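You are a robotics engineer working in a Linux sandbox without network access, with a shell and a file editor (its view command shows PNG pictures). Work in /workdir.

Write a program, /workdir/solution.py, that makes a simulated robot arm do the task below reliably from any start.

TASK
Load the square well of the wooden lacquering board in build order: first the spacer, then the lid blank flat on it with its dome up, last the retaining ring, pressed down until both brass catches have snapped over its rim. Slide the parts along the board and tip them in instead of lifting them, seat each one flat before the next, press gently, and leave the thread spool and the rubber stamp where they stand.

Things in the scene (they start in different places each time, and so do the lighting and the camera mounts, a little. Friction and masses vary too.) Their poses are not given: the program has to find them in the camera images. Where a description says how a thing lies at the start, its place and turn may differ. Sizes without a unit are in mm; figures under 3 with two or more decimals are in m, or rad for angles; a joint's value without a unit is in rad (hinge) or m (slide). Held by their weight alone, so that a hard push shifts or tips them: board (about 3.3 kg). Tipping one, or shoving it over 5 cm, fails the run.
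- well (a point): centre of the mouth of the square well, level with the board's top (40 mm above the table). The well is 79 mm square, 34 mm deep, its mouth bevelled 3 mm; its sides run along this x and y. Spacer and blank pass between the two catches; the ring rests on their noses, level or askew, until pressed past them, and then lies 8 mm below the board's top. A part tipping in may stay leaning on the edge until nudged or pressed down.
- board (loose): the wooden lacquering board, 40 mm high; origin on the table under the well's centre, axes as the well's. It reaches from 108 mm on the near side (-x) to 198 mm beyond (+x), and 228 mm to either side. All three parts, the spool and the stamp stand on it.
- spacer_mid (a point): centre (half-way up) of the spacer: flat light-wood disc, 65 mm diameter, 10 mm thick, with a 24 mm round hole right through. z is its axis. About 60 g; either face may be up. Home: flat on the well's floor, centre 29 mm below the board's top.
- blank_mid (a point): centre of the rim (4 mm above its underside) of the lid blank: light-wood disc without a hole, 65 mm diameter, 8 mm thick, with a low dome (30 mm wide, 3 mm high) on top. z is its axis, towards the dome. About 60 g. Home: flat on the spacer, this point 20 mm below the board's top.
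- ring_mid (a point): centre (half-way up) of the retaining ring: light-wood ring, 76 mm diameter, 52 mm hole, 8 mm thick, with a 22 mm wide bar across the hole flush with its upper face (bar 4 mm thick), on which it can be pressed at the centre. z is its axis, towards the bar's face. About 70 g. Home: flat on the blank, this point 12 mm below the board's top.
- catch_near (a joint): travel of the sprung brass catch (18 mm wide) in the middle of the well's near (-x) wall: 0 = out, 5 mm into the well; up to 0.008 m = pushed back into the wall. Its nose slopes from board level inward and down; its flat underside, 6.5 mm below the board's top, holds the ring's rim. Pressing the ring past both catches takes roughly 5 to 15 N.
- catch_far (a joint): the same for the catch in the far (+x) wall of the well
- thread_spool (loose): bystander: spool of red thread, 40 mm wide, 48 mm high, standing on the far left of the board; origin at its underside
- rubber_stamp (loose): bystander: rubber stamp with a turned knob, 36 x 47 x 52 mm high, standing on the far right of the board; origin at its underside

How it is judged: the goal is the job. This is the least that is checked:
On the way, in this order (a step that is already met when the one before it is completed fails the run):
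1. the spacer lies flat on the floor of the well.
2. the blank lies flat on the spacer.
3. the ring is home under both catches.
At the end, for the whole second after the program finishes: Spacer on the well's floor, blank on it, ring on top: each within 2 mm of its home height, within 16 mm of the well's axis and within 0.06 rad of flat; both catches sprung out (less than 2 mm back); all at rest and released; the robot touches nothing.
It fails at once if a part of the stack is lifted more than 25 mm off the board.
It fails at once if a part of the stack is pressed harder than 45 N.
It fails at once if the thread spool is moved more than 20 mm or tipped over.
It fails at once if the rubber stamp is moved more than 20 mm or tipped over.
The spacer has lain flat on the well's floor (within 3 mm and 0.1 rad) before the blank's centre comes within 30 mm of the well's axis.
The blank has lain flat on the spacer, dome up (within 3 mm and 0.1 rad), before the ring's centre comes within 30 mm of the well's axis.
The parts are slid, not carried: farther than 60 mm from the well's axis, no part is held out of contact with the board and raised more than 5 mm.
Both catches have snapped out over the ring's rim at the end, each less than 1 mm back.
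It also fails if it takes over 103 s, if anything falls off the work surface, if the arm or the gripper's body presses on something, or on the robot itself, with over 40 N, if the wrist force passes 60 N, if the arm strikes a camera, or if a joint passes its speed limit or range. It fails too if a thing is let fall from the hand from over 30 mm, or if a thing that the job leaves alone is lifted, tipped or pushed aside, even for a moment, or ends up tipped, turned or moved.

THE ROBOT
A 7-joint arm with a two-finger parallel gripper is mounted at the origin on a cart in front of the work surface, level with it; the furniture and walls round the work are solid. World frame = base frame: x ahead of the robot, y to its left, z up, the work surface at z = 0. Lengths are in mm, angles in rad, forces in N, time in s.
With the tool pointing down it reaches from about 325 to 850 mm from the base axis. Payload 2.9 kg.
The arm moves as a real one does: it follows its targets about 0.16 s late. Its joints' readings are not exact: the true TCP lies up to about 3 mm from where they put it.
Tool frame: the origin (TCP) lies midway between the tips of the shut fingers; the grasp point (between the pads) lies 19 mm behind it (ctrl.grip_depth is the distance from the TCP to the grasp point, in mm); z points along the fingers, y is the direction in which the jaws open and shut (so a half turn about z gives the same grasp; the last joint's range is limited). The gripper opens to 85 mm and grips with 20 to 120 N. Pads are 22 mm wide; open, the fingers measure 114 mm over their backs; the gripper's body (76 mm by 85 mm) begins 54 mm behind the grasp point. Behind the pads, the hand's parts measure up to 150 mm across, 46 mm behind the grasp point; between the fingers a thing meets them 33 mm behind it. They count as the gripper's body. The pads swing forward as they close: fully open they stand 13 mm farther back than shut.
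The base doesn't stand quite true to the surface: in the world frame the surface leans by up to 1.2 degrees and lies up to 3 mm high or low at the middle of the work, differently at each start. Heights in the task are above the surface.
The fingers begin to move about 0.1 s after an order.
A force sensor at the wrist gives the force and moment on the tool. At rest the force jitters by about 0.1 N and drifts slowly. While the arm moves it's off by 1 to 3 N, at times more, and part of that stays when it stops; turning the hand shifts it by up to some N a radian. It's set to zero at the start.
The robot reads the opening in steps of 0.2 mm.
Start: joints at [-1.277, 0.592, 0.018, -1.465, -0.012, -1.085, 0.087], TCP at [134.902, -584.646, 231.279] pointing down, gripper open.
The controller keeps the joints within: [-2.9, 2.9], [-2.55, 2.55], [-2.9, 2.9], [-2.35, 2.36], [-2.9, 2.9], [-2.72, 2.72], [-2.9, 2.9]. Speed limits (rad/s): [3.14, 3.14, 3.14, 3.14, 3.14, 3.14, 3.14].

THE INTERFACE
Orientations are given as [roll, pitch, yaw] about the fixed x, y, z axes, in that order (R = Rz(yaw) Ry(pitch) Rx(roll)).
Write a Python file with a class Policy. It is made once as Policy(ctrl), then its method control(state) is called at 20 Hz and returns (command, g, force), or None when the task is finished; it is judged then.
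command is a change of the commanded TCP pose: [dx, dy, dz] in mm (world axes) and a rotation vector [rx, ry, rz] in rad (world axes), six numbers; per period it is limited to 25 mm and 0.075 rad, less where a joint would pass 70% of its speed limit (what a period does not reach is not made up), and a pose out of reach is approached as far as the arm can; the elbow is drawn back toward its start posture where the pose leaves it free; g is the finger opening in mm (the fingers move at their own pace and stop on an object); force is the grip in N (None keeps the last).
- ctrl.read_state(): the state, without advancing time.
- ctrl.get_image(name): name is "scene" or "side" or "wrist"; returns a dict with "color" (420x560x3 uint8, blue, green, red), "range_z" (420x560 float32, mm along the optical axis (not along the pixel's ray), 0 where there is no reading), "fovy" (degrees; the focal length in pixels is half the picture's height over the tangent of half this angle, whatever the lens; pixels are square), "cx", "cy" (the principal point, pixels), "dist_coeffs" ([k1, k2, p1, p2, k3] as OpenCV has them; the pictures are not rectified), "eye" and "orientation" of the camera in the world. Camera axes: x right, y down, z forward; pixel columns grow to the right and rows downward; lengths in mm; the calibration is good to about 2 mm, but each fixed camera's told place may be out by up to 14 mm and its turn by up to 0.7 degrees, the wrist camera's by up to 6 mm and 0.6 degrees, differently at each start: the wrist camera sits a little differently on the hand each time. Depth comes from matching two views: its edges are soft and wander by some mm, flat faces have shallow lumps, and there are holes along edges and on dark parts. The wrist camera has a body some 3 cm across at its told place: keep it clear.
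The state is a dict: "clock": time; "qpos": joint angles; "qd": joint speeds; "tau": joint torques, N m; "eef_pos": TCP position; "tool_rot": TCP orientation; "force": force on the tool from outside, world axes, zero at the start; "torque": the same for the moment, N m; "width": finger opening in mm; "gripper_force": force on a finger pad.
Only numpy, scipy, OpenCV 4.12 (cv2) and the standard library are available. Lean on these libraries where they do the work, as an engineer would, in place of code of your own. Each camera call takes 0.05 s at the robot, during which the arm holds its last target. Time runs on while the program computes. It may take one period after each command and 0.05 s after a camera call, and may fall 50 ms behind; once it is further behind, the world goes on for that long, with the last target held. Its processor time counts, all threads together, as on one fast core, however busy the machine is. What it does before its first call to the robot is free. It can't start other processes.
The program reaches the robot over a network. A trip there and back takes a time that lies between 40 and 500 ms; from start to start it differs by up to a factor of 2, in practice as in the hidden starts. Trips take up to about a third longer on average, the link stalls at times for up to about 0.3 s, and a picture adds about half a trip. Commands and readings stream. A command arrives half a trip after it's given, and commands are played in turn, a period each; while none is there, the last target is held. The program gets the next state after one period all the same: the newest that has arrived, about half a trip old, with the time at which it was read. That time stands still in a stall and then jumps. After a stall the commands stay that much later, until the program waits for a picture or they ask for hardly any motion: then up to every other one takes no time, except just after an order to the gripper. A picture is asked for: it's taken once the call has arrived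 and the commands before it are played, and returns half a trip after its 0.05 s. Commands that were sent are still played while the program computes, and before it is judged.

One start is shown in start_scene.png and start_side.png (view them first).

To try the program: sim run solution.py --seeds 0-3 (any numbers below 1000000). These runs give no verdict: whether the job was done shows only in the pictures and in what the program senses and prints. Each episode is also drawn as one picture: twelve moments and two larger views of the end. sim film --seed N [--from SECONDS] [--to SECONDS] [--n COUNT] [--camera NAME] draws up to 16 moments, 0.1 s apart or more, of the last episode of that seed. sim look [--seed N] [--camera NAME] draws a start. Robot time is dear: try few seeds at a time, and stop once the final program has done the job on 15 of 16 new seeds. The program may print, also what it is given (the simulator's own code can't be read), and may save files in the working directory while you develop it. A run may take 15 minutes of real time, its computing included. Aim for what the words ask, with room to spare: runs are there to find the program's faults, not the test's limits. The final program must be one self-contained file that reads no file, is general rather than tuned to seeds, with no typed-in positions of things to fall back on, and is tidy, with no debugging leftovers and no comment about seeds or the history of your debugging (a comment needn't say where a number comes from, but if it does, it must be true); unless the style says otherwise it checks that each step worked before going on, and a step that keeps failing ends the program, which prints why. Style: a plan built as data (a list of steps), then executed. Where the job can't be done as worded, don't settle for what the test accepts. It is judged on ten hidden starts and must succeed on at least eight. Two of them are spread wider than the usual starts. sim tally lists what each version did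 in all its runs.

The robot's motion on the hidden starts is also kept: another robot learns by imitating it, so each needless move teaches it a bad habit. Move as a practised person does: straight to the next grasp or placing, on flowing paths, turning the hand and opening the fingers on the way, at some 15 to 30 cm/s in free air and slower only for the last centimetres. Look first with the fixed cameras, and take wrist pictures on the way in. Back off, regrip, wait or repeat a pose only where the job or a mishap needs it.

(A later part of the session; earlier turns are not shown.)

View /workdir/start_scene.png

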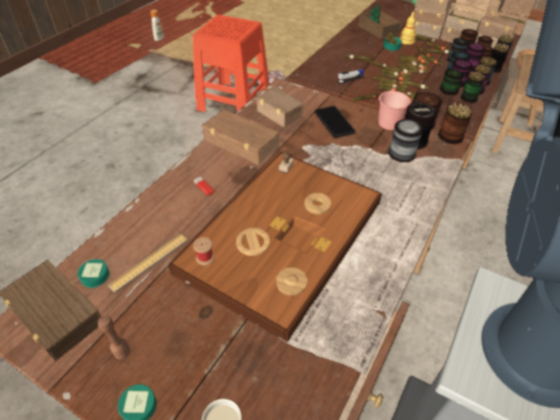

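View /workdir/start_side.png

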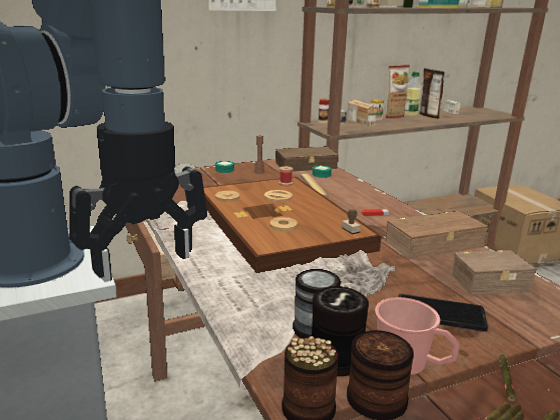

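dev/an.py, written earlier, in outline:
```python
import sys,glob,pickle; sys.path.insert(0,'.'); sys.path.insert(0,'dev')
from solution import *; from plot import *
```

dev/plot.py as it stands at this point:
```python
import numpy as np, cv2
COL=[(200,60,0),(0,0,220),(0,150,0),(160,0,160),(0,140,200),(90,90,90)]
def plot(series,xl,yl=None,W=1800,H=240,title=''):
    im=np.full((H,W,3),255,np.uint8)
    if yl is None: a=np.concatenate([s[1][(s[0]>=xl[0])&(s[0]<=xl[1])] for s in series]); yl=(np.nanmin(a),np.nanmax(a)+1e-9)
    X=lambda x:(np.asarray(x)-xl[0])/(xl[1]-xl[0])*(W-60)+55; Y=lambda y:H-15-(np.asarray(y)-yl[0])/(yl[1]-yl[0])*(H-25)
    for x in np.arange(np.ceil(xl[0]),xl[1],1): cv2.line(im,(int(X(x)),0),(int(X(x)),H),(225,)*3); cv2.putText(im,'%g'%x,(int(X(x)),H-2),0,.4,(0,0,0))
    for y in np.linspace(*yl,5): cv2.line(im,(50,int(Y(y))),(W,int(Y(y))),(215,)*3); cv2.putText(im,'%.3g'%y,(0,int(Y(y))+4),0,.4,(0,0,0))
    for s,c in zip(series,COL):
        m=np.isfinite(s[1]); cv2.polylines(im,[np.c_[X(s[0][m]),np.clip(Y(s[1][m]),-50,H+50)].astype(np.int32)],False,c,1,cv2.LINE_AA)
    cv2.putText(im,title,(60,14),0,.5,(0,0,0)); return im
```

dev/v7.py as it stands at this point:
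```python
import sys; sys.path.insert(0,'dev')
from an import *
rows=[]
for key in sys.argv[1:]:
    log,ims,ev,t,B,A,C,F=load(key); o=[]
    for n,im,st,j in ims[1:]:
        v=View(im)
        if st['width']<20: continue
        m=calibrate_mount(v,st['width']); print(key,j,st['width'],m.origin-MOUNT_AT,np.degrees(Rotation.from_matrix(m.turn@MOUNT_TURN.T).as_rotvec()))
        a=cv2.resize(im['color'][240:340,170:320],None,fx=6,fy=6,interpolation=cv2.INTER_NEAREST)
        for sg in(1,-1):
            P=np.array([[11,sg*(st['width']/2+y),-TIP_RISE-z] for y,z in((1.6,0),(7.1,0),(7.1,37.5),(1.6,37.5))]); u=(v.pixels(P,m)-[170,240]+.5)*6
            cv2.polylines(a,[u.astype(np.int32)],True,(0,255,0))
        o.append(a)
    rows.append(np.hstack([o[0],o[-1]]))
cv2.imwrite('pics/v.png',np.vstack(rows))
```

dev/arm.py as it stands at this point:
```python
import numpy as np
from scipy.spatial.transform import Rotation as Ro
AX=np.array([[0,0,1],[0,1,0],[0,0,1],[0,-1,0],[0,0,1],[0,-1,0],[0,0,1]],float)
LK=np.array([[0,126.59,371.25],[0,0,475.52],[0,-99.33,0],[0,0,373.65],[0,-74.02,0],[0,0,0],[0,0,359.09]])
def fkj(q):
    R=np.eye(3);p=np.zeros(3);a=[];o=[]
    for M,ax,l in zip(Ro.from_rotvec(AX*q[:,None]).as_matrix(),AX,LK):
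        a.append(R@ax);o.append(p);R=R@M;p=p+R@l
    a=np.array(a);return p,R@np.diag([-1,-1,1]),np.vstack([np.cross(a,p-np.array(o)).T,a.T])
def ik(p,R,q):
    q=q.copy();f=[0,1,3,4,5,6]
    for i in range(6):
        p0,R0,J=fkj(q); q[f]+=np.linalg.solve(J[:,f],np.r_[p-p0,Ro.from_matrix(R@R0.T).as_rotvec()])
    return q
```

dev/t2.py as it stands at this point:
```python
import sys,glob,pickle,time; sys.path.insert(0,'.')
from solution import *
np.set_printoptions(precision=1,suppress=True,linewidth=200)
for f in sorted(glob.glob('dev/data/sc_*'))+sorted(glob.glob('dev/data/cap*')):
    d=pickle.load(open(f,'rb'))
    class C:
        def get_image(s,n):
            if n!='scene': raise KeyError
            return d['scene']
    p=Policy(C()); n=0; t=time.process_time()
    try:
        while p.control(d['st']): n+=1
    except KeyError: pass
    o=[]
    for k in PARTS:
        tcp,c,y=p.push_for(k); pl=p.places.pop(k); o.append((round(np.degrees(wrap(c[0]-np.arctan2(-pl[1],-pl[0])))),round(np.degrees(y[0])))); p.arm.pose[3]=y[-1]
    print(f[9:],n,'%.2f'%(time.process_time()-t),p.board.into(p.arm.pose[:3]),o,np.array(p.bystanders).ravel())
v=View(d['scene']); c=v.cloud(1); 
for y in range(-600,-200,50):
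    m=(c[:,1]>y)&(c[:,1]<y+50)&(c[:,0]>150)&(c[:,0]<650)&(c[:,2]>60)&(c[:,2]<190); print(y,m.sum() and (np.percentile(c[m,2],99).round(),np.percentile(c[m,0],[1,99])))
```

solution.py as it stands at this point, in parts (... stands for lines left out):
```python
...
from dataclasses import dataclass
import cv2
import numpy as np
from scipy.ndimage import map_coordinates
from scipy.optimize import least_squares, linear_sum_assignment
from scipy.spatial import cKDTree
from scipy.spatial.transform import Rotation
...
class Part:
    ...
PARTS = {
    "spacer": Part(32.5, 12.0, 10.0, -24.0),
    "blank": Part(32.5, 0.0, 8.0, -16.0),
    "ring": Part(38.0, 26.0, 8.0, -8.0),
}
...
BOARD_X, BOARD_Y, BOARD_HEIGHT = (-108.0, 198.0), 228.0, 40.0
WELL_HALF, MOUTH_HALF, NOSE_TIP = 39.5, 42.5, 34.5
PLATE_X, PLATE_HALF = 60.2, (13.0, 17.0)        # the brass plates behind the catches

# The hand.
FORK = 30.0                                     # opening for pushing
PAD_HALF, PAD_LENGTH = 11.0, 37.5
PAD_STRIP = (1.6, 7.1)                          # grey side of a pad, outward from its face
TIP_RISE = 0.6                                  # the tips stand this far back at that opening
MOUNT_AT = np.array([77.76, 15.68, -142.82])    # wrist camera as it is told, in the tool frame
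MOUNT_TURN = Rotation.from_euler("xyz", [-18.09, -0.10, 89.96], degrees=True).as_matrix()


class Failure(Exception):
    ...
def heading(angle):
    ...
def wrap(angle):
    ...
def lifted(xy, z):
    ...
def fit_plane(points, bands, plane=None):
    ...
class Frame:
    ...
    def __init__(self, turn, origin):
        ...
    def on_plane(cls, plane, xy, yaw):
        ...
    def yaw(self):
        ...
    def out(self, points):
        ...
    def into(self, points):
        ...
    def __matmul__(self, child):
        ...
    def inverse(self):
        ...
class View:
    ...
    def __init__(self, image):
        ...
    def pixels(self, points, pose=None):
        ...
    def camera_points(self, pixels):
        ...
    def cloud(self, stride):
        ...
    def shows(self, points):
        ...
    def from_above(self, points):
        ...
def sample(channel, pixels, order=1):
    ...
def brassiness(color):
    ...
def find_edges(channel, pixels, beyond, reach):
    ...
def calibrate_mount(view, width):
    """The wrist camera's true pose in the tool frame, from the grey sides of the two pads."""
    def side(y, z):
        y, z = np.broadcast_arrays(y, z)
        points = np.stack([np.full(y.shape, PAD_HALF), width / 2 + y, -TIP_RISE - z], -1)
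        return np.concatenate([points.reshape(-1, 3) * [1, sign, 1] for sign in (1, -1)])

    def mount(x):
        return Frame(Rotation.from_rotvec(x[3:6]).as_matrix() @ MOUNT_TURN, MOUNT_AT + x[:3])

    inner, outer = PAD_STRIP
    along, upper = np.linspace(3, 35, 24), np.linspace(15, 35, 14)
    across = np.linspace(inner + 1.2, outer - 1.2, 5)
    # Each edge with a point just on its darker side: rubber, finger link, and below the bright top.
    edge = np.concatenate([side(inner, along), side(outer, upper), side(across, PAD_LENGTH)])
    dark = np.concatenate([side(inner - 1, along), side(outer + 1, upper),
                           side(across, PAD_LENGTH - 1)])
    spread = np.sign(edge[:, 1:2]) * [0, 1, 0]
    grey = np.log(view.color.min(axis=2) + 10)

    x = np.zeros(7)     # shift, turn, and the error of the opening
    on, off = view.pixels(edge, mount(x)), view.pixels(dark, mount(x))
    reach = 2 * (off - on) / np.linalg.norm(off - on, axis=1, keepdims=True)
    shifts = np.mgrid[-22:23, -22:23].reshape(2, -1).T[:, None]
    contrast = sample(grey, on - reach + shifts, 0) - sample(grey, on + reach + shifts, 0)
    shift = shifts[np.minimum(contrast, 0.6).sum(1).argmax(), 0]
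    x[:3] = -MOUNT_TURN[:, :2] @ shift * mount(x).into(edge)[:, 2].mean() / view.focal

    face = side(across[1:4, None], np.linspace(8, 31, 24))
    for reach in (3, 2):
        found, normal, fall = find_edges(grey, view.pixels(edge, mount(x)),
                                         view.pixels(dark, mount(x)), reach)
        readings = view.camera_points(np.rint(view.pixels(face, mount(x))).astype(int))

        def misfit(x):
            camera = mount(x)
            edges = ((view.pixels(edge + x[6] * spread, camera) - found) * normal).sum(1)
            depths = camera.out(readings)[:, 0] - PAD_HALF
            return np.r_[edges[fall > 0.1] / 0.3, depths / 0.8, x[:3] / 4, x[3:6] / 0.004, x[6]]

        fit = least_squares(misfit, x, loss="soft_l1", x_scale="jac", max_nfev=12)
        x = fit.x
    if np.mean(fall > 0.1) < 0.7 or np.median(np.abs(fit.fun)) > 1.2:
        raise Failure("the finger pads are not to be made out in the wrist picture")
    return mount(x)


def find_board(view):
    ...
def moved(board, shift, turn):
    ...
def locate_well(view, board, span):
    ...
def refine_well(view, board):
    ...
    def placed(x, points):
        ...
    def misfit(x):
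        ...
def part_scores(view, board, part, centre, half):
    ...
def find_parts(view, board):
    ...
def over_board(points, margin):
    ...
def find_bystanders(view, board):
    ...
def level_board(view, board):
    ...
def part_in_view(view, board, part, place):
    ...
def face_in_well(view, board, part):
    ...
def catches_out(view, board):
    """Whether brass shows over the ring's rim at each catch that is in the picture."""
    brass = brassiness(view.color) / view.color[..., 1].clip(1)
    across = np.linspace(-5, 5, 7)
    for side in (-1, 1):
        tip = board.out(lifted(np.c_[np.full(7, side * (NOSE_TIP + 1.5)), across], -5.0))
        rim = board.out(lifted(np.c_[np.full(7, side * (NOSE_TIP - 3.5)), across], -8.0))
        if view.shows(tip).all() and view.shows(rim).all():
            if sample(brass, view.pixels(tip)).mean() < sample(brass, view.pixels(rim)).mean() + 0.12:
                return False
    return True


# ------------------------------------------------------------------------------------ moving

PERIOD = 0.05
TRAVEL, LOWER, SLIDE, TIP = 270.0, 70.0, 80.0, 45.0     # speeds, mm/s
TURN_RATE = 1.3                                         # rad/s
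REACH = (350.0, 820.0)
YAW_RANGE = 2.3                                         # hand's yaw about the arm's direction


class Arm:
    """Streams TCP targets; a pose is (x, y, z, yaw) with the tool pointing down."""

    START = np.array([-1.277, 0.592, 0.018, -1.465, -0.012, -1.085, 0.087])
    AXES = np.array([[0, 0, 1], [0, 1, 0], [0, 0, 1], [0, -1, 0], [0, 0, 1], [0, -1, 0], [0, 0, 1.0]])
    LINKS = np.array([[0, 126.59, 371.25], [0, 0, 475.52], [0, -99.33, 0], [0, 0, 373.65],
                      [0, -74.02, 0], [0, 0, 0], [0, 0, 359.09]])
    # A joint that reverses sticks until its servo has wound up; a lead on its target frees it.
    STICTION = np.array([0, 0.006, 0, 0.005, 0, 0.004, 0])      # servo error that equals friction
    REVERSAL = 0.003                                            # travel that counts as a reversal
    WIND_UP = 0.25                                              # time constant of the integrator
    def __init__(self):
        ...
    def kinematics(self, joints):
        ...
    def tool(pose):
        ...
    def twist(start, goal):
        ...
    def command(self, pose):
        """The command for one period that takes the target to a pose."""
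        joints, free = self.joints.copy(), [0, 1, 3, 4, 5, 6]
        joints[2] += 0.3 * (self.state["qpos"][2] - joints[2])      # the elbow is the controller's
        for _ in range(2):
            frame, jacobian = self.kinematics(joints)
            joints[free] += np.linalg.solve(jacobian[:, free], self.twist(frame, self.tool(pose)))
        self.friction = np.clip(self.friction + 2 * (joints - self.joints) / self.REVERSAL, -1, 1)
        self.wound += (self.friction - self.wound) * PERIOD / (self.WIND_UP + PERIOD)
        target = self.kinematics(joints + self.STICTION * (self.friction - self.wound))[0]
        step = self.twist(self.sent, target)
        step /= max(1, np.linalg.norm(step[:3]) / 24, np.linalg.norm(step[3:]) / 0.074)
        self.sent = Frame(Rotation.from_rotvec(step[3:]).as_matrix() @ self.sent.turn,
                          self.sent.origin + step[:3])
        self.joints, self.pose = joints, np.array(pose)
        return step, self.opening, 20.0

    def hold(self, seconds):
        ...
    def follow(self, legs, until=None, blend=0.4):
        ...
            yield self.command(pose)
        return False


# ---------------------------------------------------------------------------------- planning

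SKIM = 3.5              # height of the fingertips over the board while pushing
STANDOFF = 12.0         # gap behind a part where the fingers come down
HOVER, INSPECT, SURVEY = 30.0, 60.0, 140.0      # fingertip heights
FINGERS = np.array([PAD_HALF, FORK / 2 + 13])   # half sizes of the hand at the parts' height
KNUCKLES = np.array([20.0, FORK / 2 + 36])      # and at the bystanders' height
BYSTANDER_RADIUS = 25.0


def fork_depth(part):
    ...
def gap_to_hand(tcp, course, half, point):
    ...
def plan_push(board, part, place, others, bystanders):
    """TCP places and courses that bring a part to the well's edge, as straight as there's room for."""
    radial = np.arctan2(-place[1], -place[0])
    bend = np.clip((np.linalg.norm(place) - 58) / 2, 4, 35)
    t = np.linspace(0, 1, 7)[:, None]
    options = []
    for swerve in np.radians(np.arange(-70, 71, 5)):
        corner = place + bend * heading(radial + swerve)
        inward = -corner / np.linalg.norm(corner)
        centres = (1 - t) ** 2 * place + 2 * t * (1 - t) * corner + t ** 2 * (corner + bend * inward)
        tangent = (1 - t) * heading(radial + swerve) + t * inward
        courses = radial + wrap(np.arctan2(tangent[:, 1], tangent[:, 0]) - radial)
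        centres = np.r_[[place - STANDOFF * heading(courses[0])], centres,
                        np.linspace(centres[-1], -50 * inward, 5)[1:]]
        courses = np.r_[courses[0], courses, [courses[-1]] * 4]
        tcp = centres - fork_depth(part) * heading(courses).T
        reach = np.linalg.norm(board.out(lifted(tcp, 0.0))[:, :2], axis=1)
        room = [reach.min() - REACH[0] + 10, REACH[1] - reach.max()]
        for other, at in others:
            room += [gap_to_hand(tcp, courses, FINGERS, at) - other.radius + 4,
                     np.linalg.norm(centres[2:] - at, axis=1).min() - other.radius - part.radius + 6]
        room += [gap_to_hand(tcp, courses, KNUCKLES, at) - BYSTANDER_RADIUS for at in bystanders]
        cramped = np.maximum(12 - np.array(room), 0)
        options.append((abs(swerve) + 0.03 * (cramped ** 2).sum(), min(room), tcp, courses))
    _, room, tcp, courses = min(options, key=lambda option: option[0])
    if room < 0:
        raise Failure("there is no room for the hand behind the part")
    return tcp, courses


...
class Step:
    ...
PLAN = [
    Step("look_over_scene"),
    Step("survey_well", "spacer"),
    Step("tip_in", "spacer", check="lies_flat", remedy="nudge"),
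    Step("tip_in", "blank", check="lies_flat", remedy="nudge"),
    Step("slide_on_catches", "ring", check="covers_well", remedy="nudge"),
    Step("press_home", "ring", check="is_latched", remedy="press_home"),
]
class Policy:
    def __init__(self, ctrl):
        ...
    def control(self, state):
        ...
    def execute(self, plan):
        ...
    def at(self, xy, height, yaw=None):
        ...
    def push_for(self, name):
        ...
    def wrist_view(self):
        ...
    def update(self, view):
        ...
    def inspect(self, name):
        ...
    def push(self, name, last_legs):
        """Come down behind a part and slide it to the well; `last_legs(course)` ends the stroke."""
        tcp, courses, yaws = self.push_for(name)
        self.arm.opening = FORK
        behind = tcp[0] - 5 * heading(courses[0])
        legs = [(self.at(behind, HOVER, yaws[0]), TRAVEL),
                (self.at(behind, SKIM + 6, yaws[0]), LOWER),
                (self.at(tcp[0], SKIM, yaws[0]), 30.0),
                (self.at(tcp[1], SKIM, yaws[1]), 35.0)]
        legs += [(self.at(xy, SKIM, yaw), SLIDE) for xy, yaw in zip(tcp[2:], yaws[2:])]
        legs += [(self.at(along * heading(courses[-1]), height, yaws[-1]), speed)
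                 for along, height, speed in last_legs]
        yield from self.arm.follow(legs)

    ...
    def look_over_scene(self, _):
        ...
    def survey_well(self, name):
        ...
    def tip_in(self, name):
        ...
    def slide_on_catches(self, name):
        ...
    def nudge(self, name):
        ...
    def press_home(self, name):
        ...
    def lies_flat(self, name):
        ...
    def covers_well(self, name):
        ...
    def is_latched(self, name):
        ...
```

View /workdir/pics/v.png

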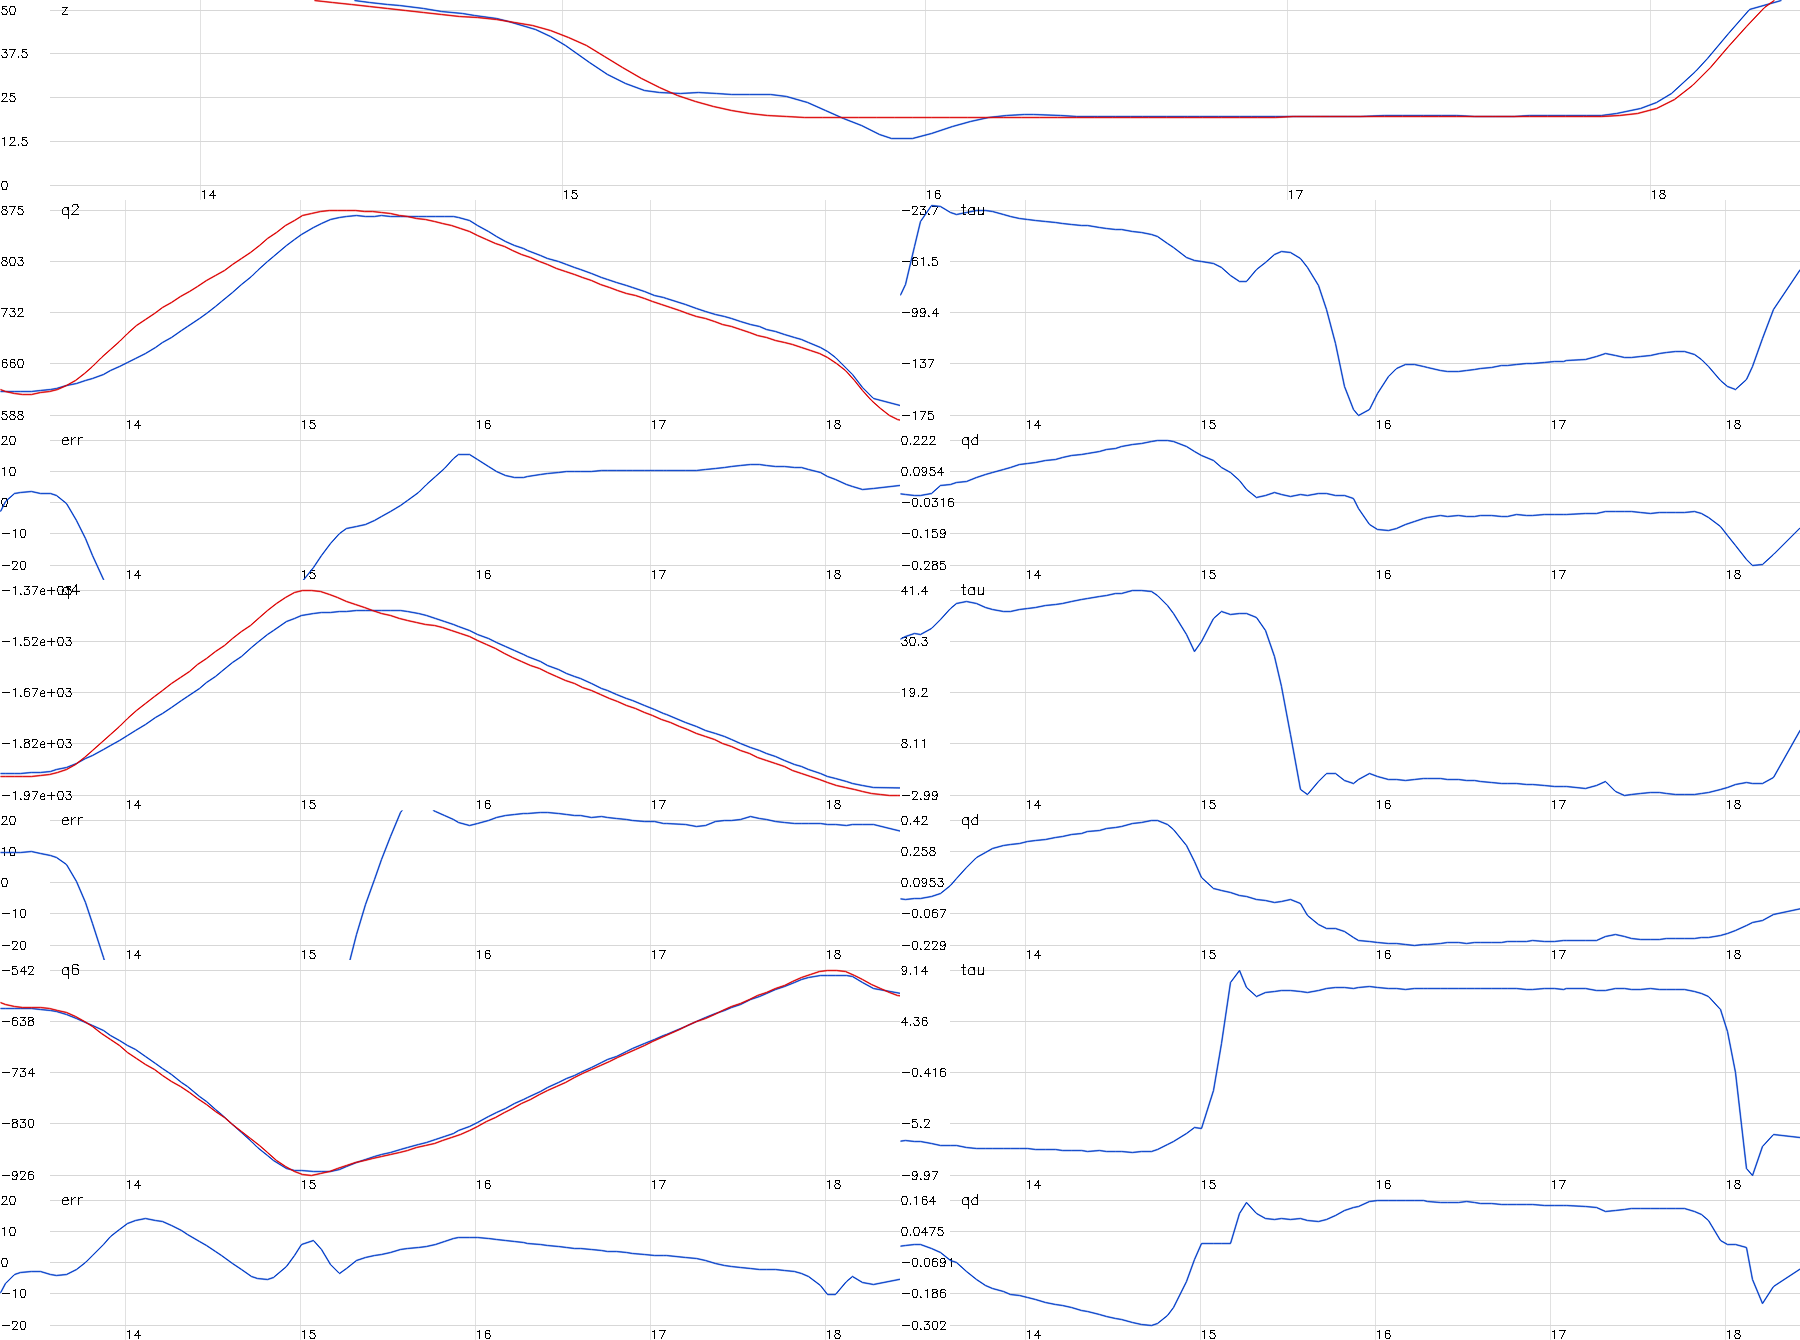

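```bash
cd /workdir; cat > dev/id4.py <<'E'
import sys; sys.path.insert(0,'dev')
from an import *
arm=Arm(); q0=Arm.START
data=[]
for key in ('242544','237224'):
    log=load(key)[0][:370]; data.append(([Arm.tool(l[1]) for l in log],np.array([l[0]['qpos'] for l in log])))
def run(T,k,W,cap):
    q=q0.copy();o=[]
    for g in T:
        f,J=arm.kinematics(q); Ji=np.linalg.pinv(J); n=k*(np.eye(7)-Ji@J)@(W*(q0-q)); n*=min(1,cap/(abs(n).max()+1e-12))
        q=q+Ji@arm.twist(f,g)+n; o.append(q)
    return np.array(o)
def res(x):
    return np.concatenate([(run(T,x[0],np.array([x[2],x[3],1,x[4],x[5],x[6],x[7]]),x[1])[:-9,2]-Q[9:,2]) for T,Q in data])
r=least_squares(res,[.05,.008,0,1,1,1,1,0],x_scale=[.05,.005,.3,1,1,1,1,.3],diff_step=None,max_nfev=25,loss='soft_l1',f_scale=.01); print(r.x.round(4).tolist(),r.fun.std())
pl=[]
for T,Q in data:
    x=r.x; i=np.arange(len(Q)); M=run(T,x[0],np.array([x[2],x[3],1,x[4],x[5],x[6],x[7]]),x[1])
    pl.append(plot([((i-9)/20,Q[:,2]),(i/20,M[:,2])],(0,19),H=400))
cv2.imwrite('pics/v.png',np.vstack(pl))
E
time OMP_NUM_THREADS=1 python3 dev/id4.py
```

View /workdir/pics/v.png

```text
[0.0462, 0.0131, -0.0051, 0.4363, 0.9883, 0.1494, -0.2657, -0.0052] 0.006949379298847578

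real	0m12.825s
user	0m12.688s
sys	0m0.056s
```

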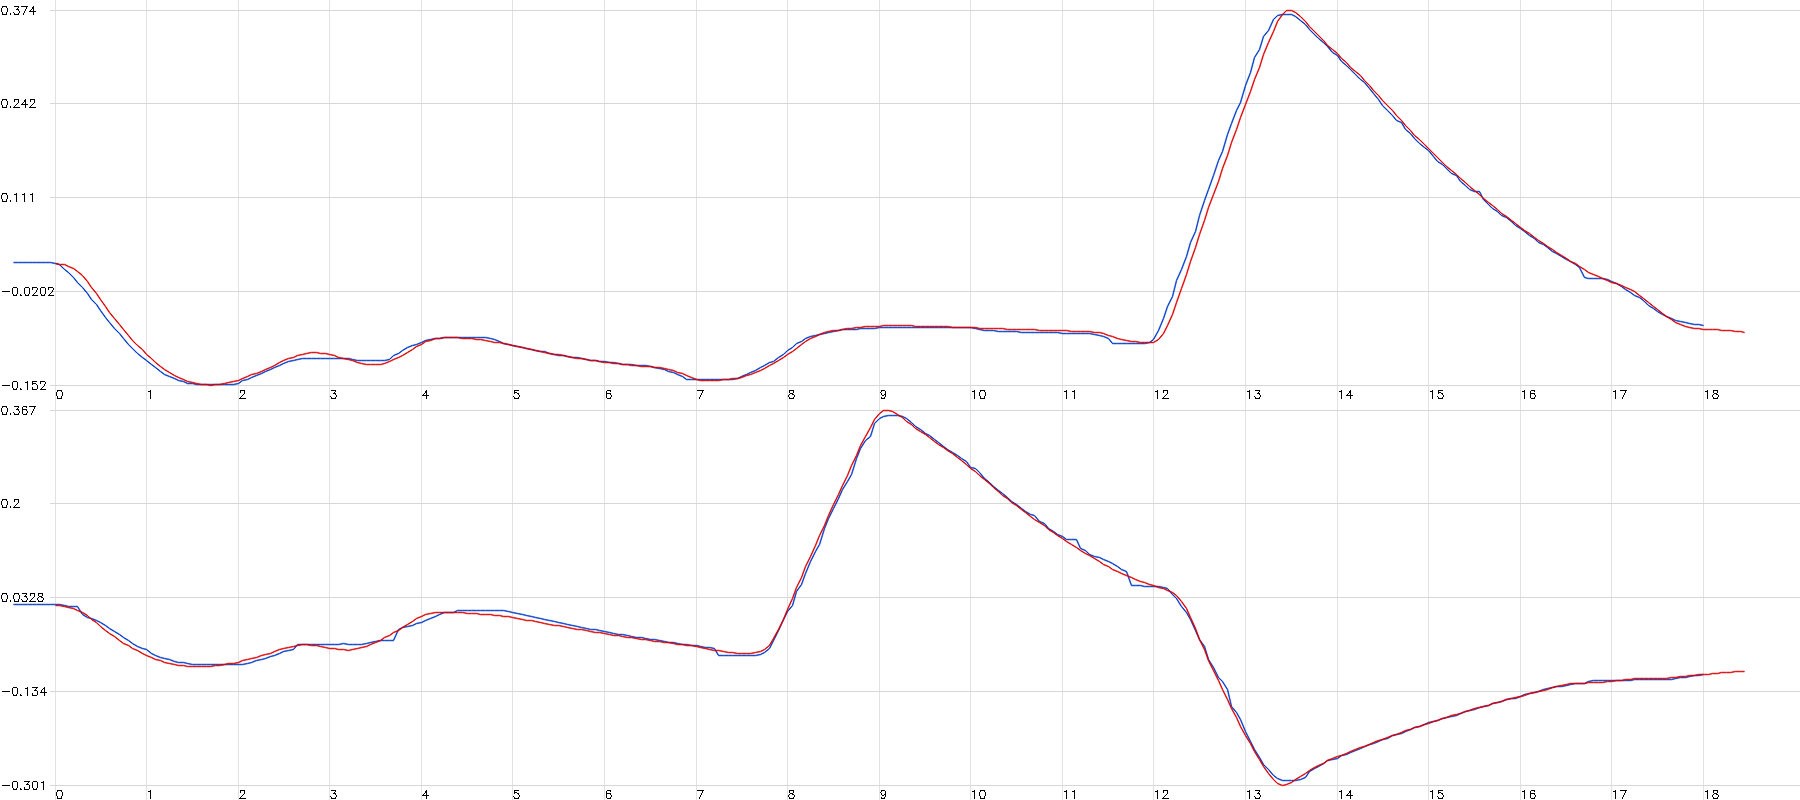

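```bash
cd /workdir; cat > dev/id5.py <<'E'
import sys; sys.path.insert(0,'dev')
from an import *
q0=Arm.START; out={}
for key in ('242544','237224'):
    log,ims=load(key)[:2]; log=log[:370]; arm=Arm(); S=[]
    for l in log: arm.state=l[0]; arm.command(l[1]); S.append(arm.sent)
    Q=np.array([l[0]['qpos'] for l in log]); best=None
    for k,W in ((.05,[0,1,1,1,0,0,0]),(.05,[0,0,1,1,0,0,0]),(.05,[0,.5,1,1,0,0,0]),(.04,[0,1,1,1,1,1,0]),(.05,[0,1,1,1,1,1,0]),(.0462,[0,.44,1,1,.15,-.26,0])):
        q=q0.copy();o=[]
        for g in S:
            f,J=arm.kinematics(q); Ji=np.linalg.pinv(J); q=q+Ji@arm.twist(f,g)+k*(np.eye(7)-Ji@J)@(W*(q0-q))
            f,J=arm.kinematics(q); q=q+np.linalg.pinv(J)@arm.twist(f,g); o.append(q)
        o=np.array(o); e=min(np.abs(o[:-L,2]-Q[L:,2]).mean() for L in (7,8,9,10)); print(key,k,W,round(e*1000,1))
        if best is None or e<best[0]: best=(e,o)
    out[key]=(best[1],Q,np.array([l[0]['clock'] for l in log]),[i[3] for i in ims],np.array([l[0]['tau'] for l in log]),np.array([l[0]['qd'] for l in log]))
pickle.dump(out,open('dev/data/id.pkl','wb'))
E
OMP_NUM_THREADS=1 python3 dev/id5.py
cat > dev/id6.py <<'E'
import sys,pickle; sys.path.insert(0,'dev')
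from plot import *
from scipy.optimize import least_squares
from scipy.signal import lfilter
np.set_printoptions(precision=4,suppress=True,linewidth=200)
D,Q,t,cuts,tau,qd=pickle.load(open('dev/data/id.pkl','rb'))['242544']
cuts=cuts[:5]; N=cuts[-1]; dt=.005; tt=np.arange(0,t[N-1],dt)
base=np.zeros(N);seg=np.zeros(N,int)
for k,(a,b) in enumerate(zip(cuts,cuts[1:])):
    i=np.arange(a,b); base[a:b]=np.median(t[a+2:b]-i[2:]*.05)+i*.05; seg[a:b]=k
def targ(x):
    tc=np.maximum.accumulate(base+x[1:5][seg]); r=np.stack([np.interp(tt,tc,D[:N,j]) for j in range(7)],1); a=dt/x[0]
    for _ in range(2): r=lfilter([a],[1,a-1],r-D[0],axis=0)+D[0]
    return np.stack([np.interp(t[:N],tt,r[:,j]) for j in range(7)],1)
r=least_squares(lambda x:(targ(x)-Q[:N]).ravel()*1000,[.06,.25,.25,.25,.25],loss='cauchy',diff_step=1e-3); print(r.x)
R=targ(r.x); pl=[]
for j in range(7): pl.append(plot([(t[:N],(R[:,j]-Q[:N,j])*1000),(t[:N],qd[:N,j]*40),(t[:N],(tau[:N,j]-np.median(tau[:N,j]))/np.ptp(tau[:N,j])*30)],(0,18.5),(-20,20),H=210,title=f'q{j+1}: target-actual mrad (blue), speed*40 (red), tau (green)'))
cv2.imwrite('pics/v.png',np.vstack(pl))
E
python3 dev/id6.py
```

View /workdir/pics/v.png

```text
242544 0.05 [0, 1, 1, 1, 0, 0, 0] 21.8
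242544 0.05 [0, 0, 1, 1, 0, 0, 0] 30.0
242544 0.05 [0, 0.5, 1, 1, 0, 0, 0] 23.2
242544 0.04 [0, 1, 1, 1, 1, 1, 0] 16.6
242544 0.05 [0, 1, 1, 1, 1, 1, 0] 26.8
242544 0.0462 [0, 0.44, 1, 1, 0.15, -0.26, 0] 3.8
237224 0.05 [0, 1, 1, 1, 0, 0, 0] 12.5
237224 0.05 [0, 0, 1, 1, 0, 0, 0] 25.9
237224 0.05 [0, 0.5, 1, 1, 0, 0, 0] 14.8
237224 0.04 [0, 1, 1, 1, 1, 1, 0] 17.8
237224 0.05 [0, 1, 1, 1, 1, 1, 0] 28.5
237224 0.0462 [0, 0.44, 1, 1, 0.15, -0.26, 0] 4.2
[0.0601 0.2421 0.2605 0.2539 0.2526]
```

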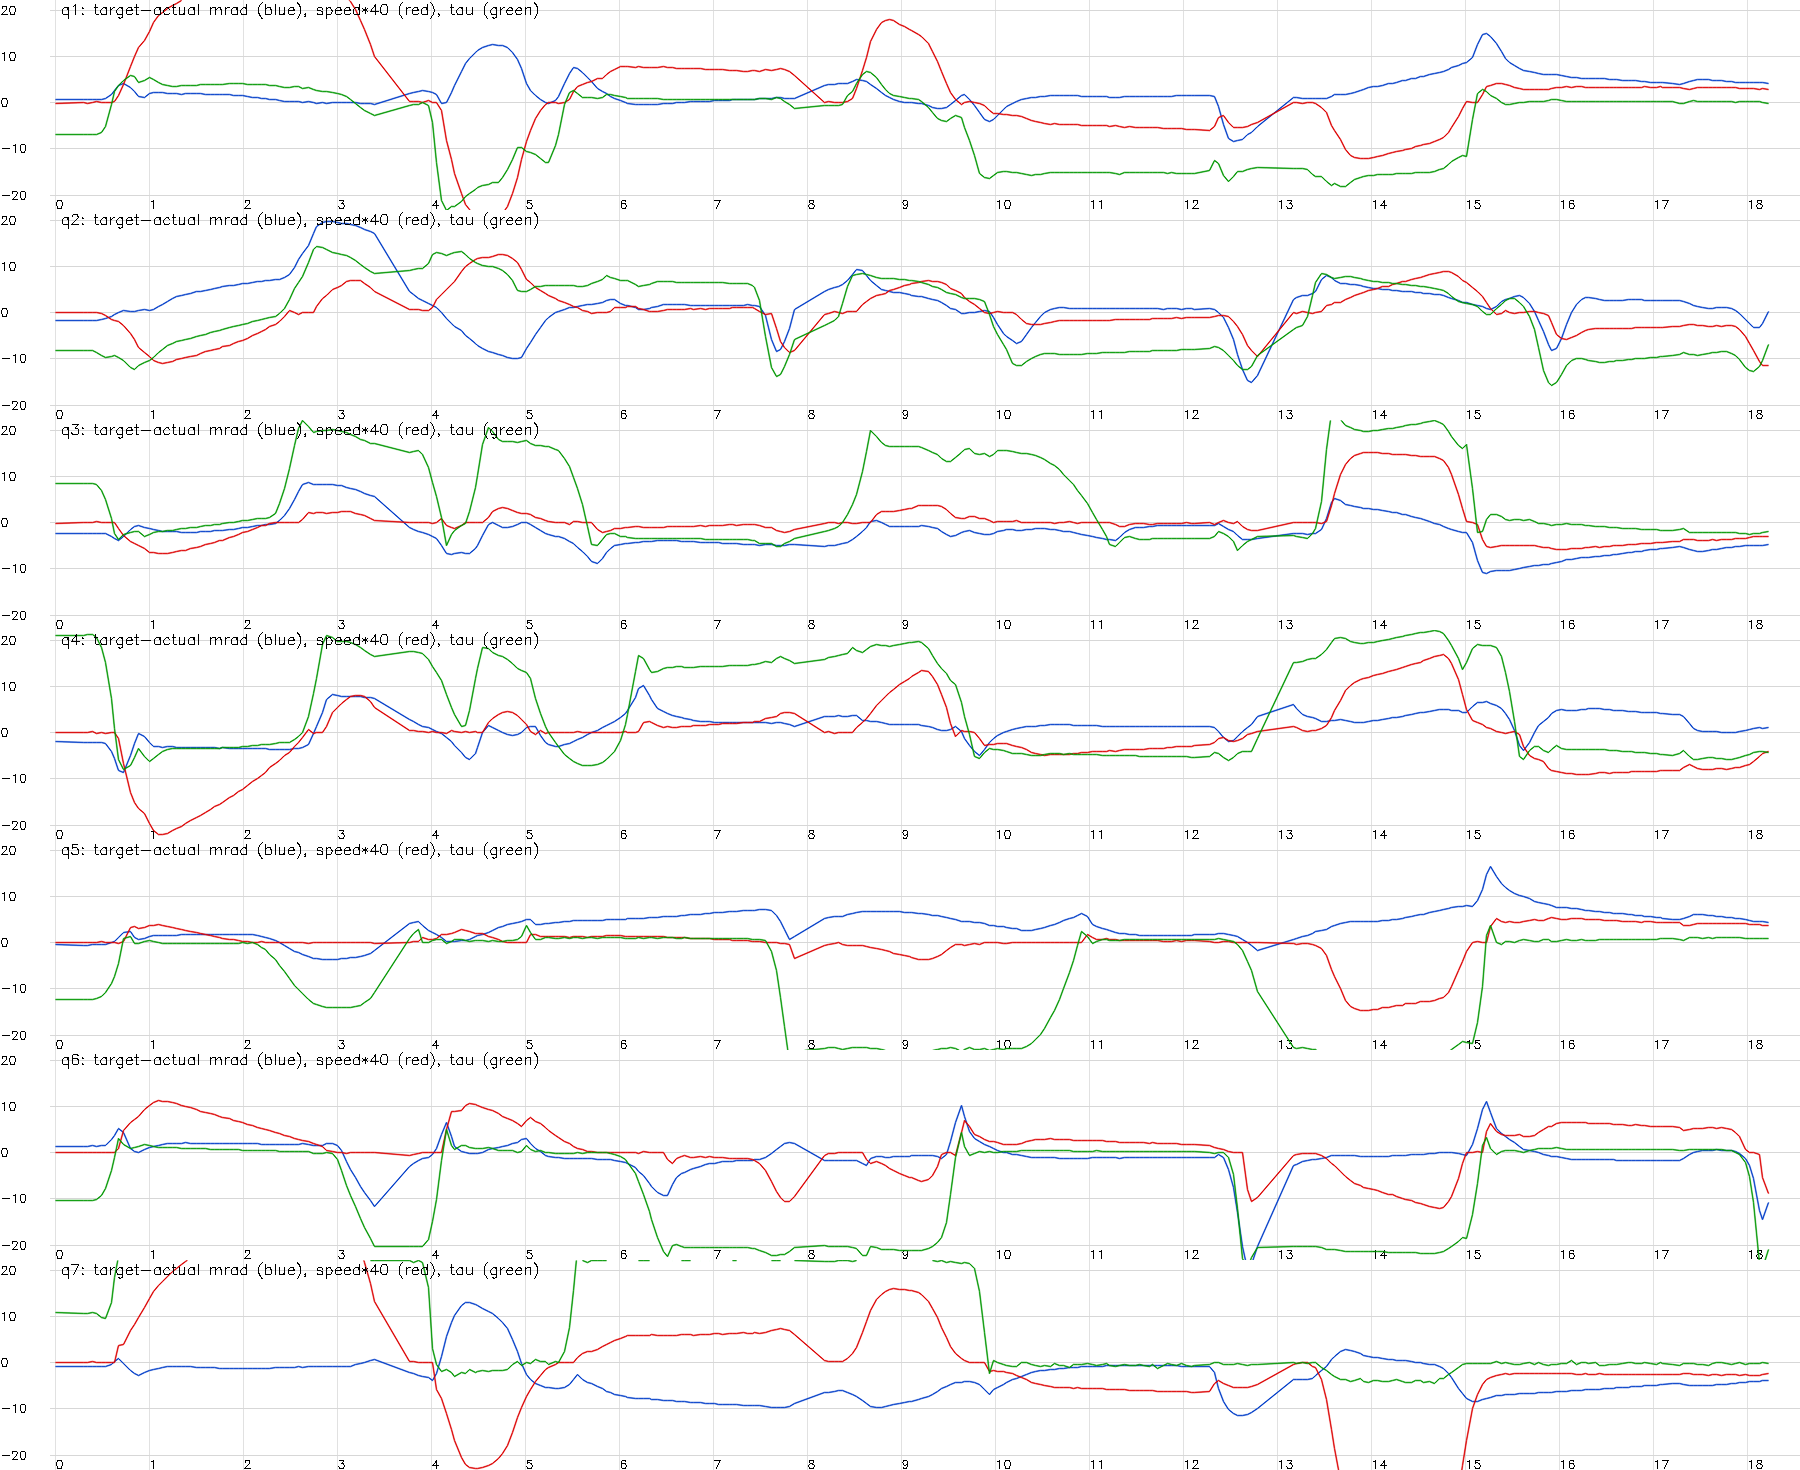

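```bash
cd /workdir; python3 - <<'E'
s=open('solution.py').read()
def rep(a,b,cnt=1):
    global s
    assert s.count(a)==cnt,(a,s.count(a)); s=s.replace(a,b)
def between(a,b,new):
    global s
    i=s.index(a); j=s.index(b,i); s=s[:i]+new+s[j:]
rep('''        joints, free = self.joints.copy(), [0, 1, 3, 4, 5, 6]
        joints[2] += 0.3 * (self.state["qpos"][2] - joints[2])      # the elbow is the controller's
        for _ in range(2):
            frame, jacobian = self.kinematics(joints)
            joints[free] += np.linalg.solve(jacobian[:, free], self.twist(frame, self.tool(pose)))
''','''        joints = self.joints + self.ELBOW_PULL * (self.START - self.joints)
        for _ in range(3):
            frame, jacobian = self.kinematics(joints)
            joints += np.linalg.pinv(jacobian) @ self.twist(frame, self.tool(pose))
''')
rep('''    # A joint that reverses''','''    ELBOW_PULL = np.array([0, 0.020, 0.046, 0.046, 0.007, -0.012, 0])  # the controller's, per period
    # A joint that reverses''')
rep("[0, 0.006, 0, 0.005, 0, 0.004, 0]","[0, 0.007, 0, 0.006, 0, 0.005, 0]")
rep("PAD_STRIP = (1.6, 7.1)  ","PAD_STRIP = (1.7, 6.9)  ")
between("    along, upper = np.linspace(3, 35, 24)","    spread = np.sign",'''    along, upper = np.linspace(7, 35, 16), np.linspace(18, 35, 10)
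    across = np.linspace(inner + 0.8, outer - 0.8, 12)
    # Each edge with a point just on its darker side: rubber, finger link, and below the bright top.
    edge = np.concatenate([side(inner, along), side(outer, upper), side(across, PAD_LENGTH)])
    dark = np.concatenate([side(inner - 1, along), side(outer + 1, upper),
                           side(across, PAD_LENGTH - 1)])
    top = edge[:, 2] < -PAD_LENGTH
''')
rep("np.minimum(contrast, 0.6).sum(1).argmax()","np.minimum(contrast, 0.35).sum(1).argmax()")
rep("side(across[1:4, None], np.linspace(8, 31, 24))","side(across[3:9:2, None], np.linspace(10, 31, 24))")
rep("if np.mean(fall > 0.1) < 0.7 or","if min(np.mean(fall[top] > 0.1), np.mean(fall[~top] > 0.1)) < 0.7 or")
rep("STANDOFF = 12.0 ","STANDOFF = 16.0 ")
between("        behind = tcp[0] - 5","        legs += [(self.at(xy, SKIM, yaw)",'''        legs = [(self.at(tcp[0], HOVER, yaws[0]), TRAVEL),
                (self.at(tcp[0], SKIM + 5, yaws[0]), LOWER),
                (self.at(tcp[1], SKIM, yaws[1]), GLIDE)]
''')
rep("TRAVEL, LOWER, SLIDE, TIP = 270.0, 70.0, 80.0, 45.0 ","TRAVEL, LOWER, GLIDE, SLIDE = 270.0, 70.0, 30.0, 80.0 ")
rep("np.arange(-70, 71, 5)","np.arange(-90, 91, 5)")
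open('solution.py','w').write(s)
E
python3 dev/v7.py 242544 237224
cat > dev/servo.py <<'E'
import sys,glob,pickle; sys.path.insert(0,'.'); sys.path.insert(0,'dev')
import solution as S; from solution import *; from plot import *
from multiprocessing import Pool
np.set_printoptions(precision=1,suppress=True,linewidth=200)
E0=np.array([.005,.0075,.004,.006,.005,.006,.003])
def episode(a):
    f,stic,rev,wu,fr=a
    Arm.STICTION=np.array(stic); Arm.REVERSAL=rev; Arm.WIND_UP=wu
    d=pickle.load(open(f,'rb'))
    class C:
        def get_image(s,n): return d['scene']
    p=Policy(C()); p.arm.state=d['st']; list(p.look_over_scene(None)); p.bystanders=[]; arm=p.arm; T=[];H=[]
    def gen():
        yield from arm.follow([(p.at([0,0],140,p.push_for('spacer')[2][0]),270.)]); yield from arm.hold(.4)
        for k in PARTS:
            yield from (p.tip_in(k) if k!='ring' else p.slide_on_catches(k)); p.places.pop(k); yield from arm.hold(.4)
    q=Arm.START.copy()
    for _ in gen():
        q=q+Arm.ELBOW_PULL*1.08*(Arm.START-q)
        for i in range(2): fk,J=arm.kinematics(q); q=q+np.linalg.pinv(J)@arm.twist(fk,arm.sent)
        T.append(q); H.append(arm.joints)
    r1=T[0].copy();r=r1.copy();q=r.copy();I=np.zeros(7);h1=r.copy();h=r.copy();dt=.005;o=[]
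    for x,y in zip(T,H):
        for k in range(10):
            r1+=(x-r1)*dt/.06; v=(r1-r)/.06; r+=v*dt; h1+=(y-h1)*dt/.06; h+=(h1-h)*dt/.06
            e=r-q
            if abs(v).max()<.4: I+=e*dt/.25
            u=e+I+.04*v; q+=np.sign(u)*np.maximum(abs(u)-E0*fr,0)/.04*dt
        o.append((p.board.into(arm.kinematics(q)[0].origin),p.board.into(arm.kinematics(h)[0].origin)))
    o=np.array(o); o[...,2]+=.6; low=o[:,1,2]<10; sl=(o[:,1,2]<SKIM+.3)
    return o[low,0,2].min(),o[sl,0,2].max(),np.linalg.norm((o[:,0]-o[:,1])[sl,:2],axis=1).max()
if __name__=='__main__':
    F=sorted(glob.glob('dev/data/sc_*'))[:16]
    with Pool(4) as P:
        for stic,rev,wu in (([0]*7,.003,.25),([0,.007,0,.006,0,.005,0],.003,.25),([0,.007,0,.006,0,.005,0],.006,.25),([0,.007,0,.006,0,.005,0],.0015,.25),([0,.005,0,.004,0,.004,0],.003,.25),([0,.007,0,.006,0,.005,0],.003,.4)):
            for fr in (.75,1.25):
                r=np.array(P.map(episode,[(f,stic,rev,wu,fr) for f in F])); print(stic,rev,wu,fr,'min',np.sort(r[:,0])[:4],'max',np.sort(r[:,1])[-4:],'xy',np.sort(r[:,2])[-2:],flush=True)
E
time OMP_NUM_THREADS=1 python3 dev/servo.py
```

```text
242544 63 29.92 [ 1.95 -3.78  1.49] [0.01 0.03 0.09]
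242544 146 29.92 [ 1.6  -3.87  1.48] [-0.02  0.16  0.08]
242544 239 29.92 [ 1.46 -3.79  1.74] [0.01 0.15 0.1 ]
242544 342 29.92 [ 1.72 -3.76  1.6 ] [0.03 0.1  0.08]
242544 378 29.92 [ 0.47 -3.81  0.78] [-0.01  0.79  0.07]
237224 61 29.92 [ 4.67  1.59 -2.41] [-0.34  0.22  0.1 ]
237224 153 29.92 [ 4.43  0.75 -2.83] [-0.71  0.4  -0.05]
237224 243 29.92 [ 4.8   1.49 -2.37] [-0.41  0.15  0.11]
237224 343 29.92 [ 4.56  1.11 -2.33] [-0.53  0.24  0.03]
237224 379 29.92 [ 4.65  1.48 -1.96] [-0.37  0.12  0.11]
[0, 0, 0, 0, 0, 0, 0] 0.003 0.25 0.75 min [-1.  -0.9 -0.7 -0.7] max [3.8 3.9 4.3 4.7] xy [3.2 4. ]
[0, 0, 0, 0, 0, 0, 0] 0.003 0.25 1.25 min [-3.8 -3.8 -3.8 -3.8] max [4.2 4.4 4.7 4.8] xy [5.6 6.4]
[0, 0.007, 0, 0.006, 0, 0.005, 0] 0.003 0.25 0.75 min [2.4 2.7 2.7 2.7] max [4.3 4.3 4.3 4.4] xy [2.9 2.9]
[0, 0.007, 0, 0.006, 0, 0.005, 0] 0.003 0.25 1.25 min [-0.   0.2  0.2  0.4] max [3.8 3.9 4.1 4.4] xy [4.9 5.2]
[0, 0.007, 0, 0.006, 0, 0.005, 0] 0.006 0.25 0.75 min [1.7 2.  2.1 2.1] max [4.5 4.5 4.6 4.6] xy [2.9 2.9]
[0, 0.007, 0, 0.006, 0, 0.005, 0] 0.006 0.25 1.25 min [0.2 0.2 0.3 0.3] max [3.9 3.9 4.2 4.5] xy [4.9 5.1]
[0, 0.007, 0, 0.006, 0, 0.005, 0] 0.0015 0.25 0.75 min [2.8 2.8 3.  3.1] max [4.2 4.2 4.3 4.3] xy [2.9 2.9]
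[0, 0.007, 0, 0.006, 0, 0.005, 0] 0.0015 0.25 1.25 min [-0.4 -0.1  0.1  0.2] max [3.9 4.  4.1 4.4] xy [4.9 5.2]
[0, 0.005, 0, 0.004, 0, 0.004, 0] 0.003 0.25 0.75 min [1.9 2.  2.1 2.1] max [3.9 3.9 3.9 4. ] xy [2.9 2.9]
[0, 0.005, 0, 0.004, 0, 0.004, 0] 0.003 0.25 1.25 min [-1.3 -1.2 -1.1 -0.9] max [3.9 4.  4.2 4.7] xy [4.9 5.2]
[0, 0.007, 0, 0.006, 0, 0.005, 0] 0.003 0.4 0.75 min [2.2 2.4 2.5 2.5] max [5.4 5.4 5.4 5.4] xy [2.9 3. ]
[0, 0.007, 0, 0.006, 0, 0.005, 0] 0.003 0.4 1.25 min [0.9 1.  1.  1. ] max [4.4 4.4 4.6 4.6] xy [4.8 5.1]

real	0m29.111s
user	1m49.600s
sys	0m2.177s
```

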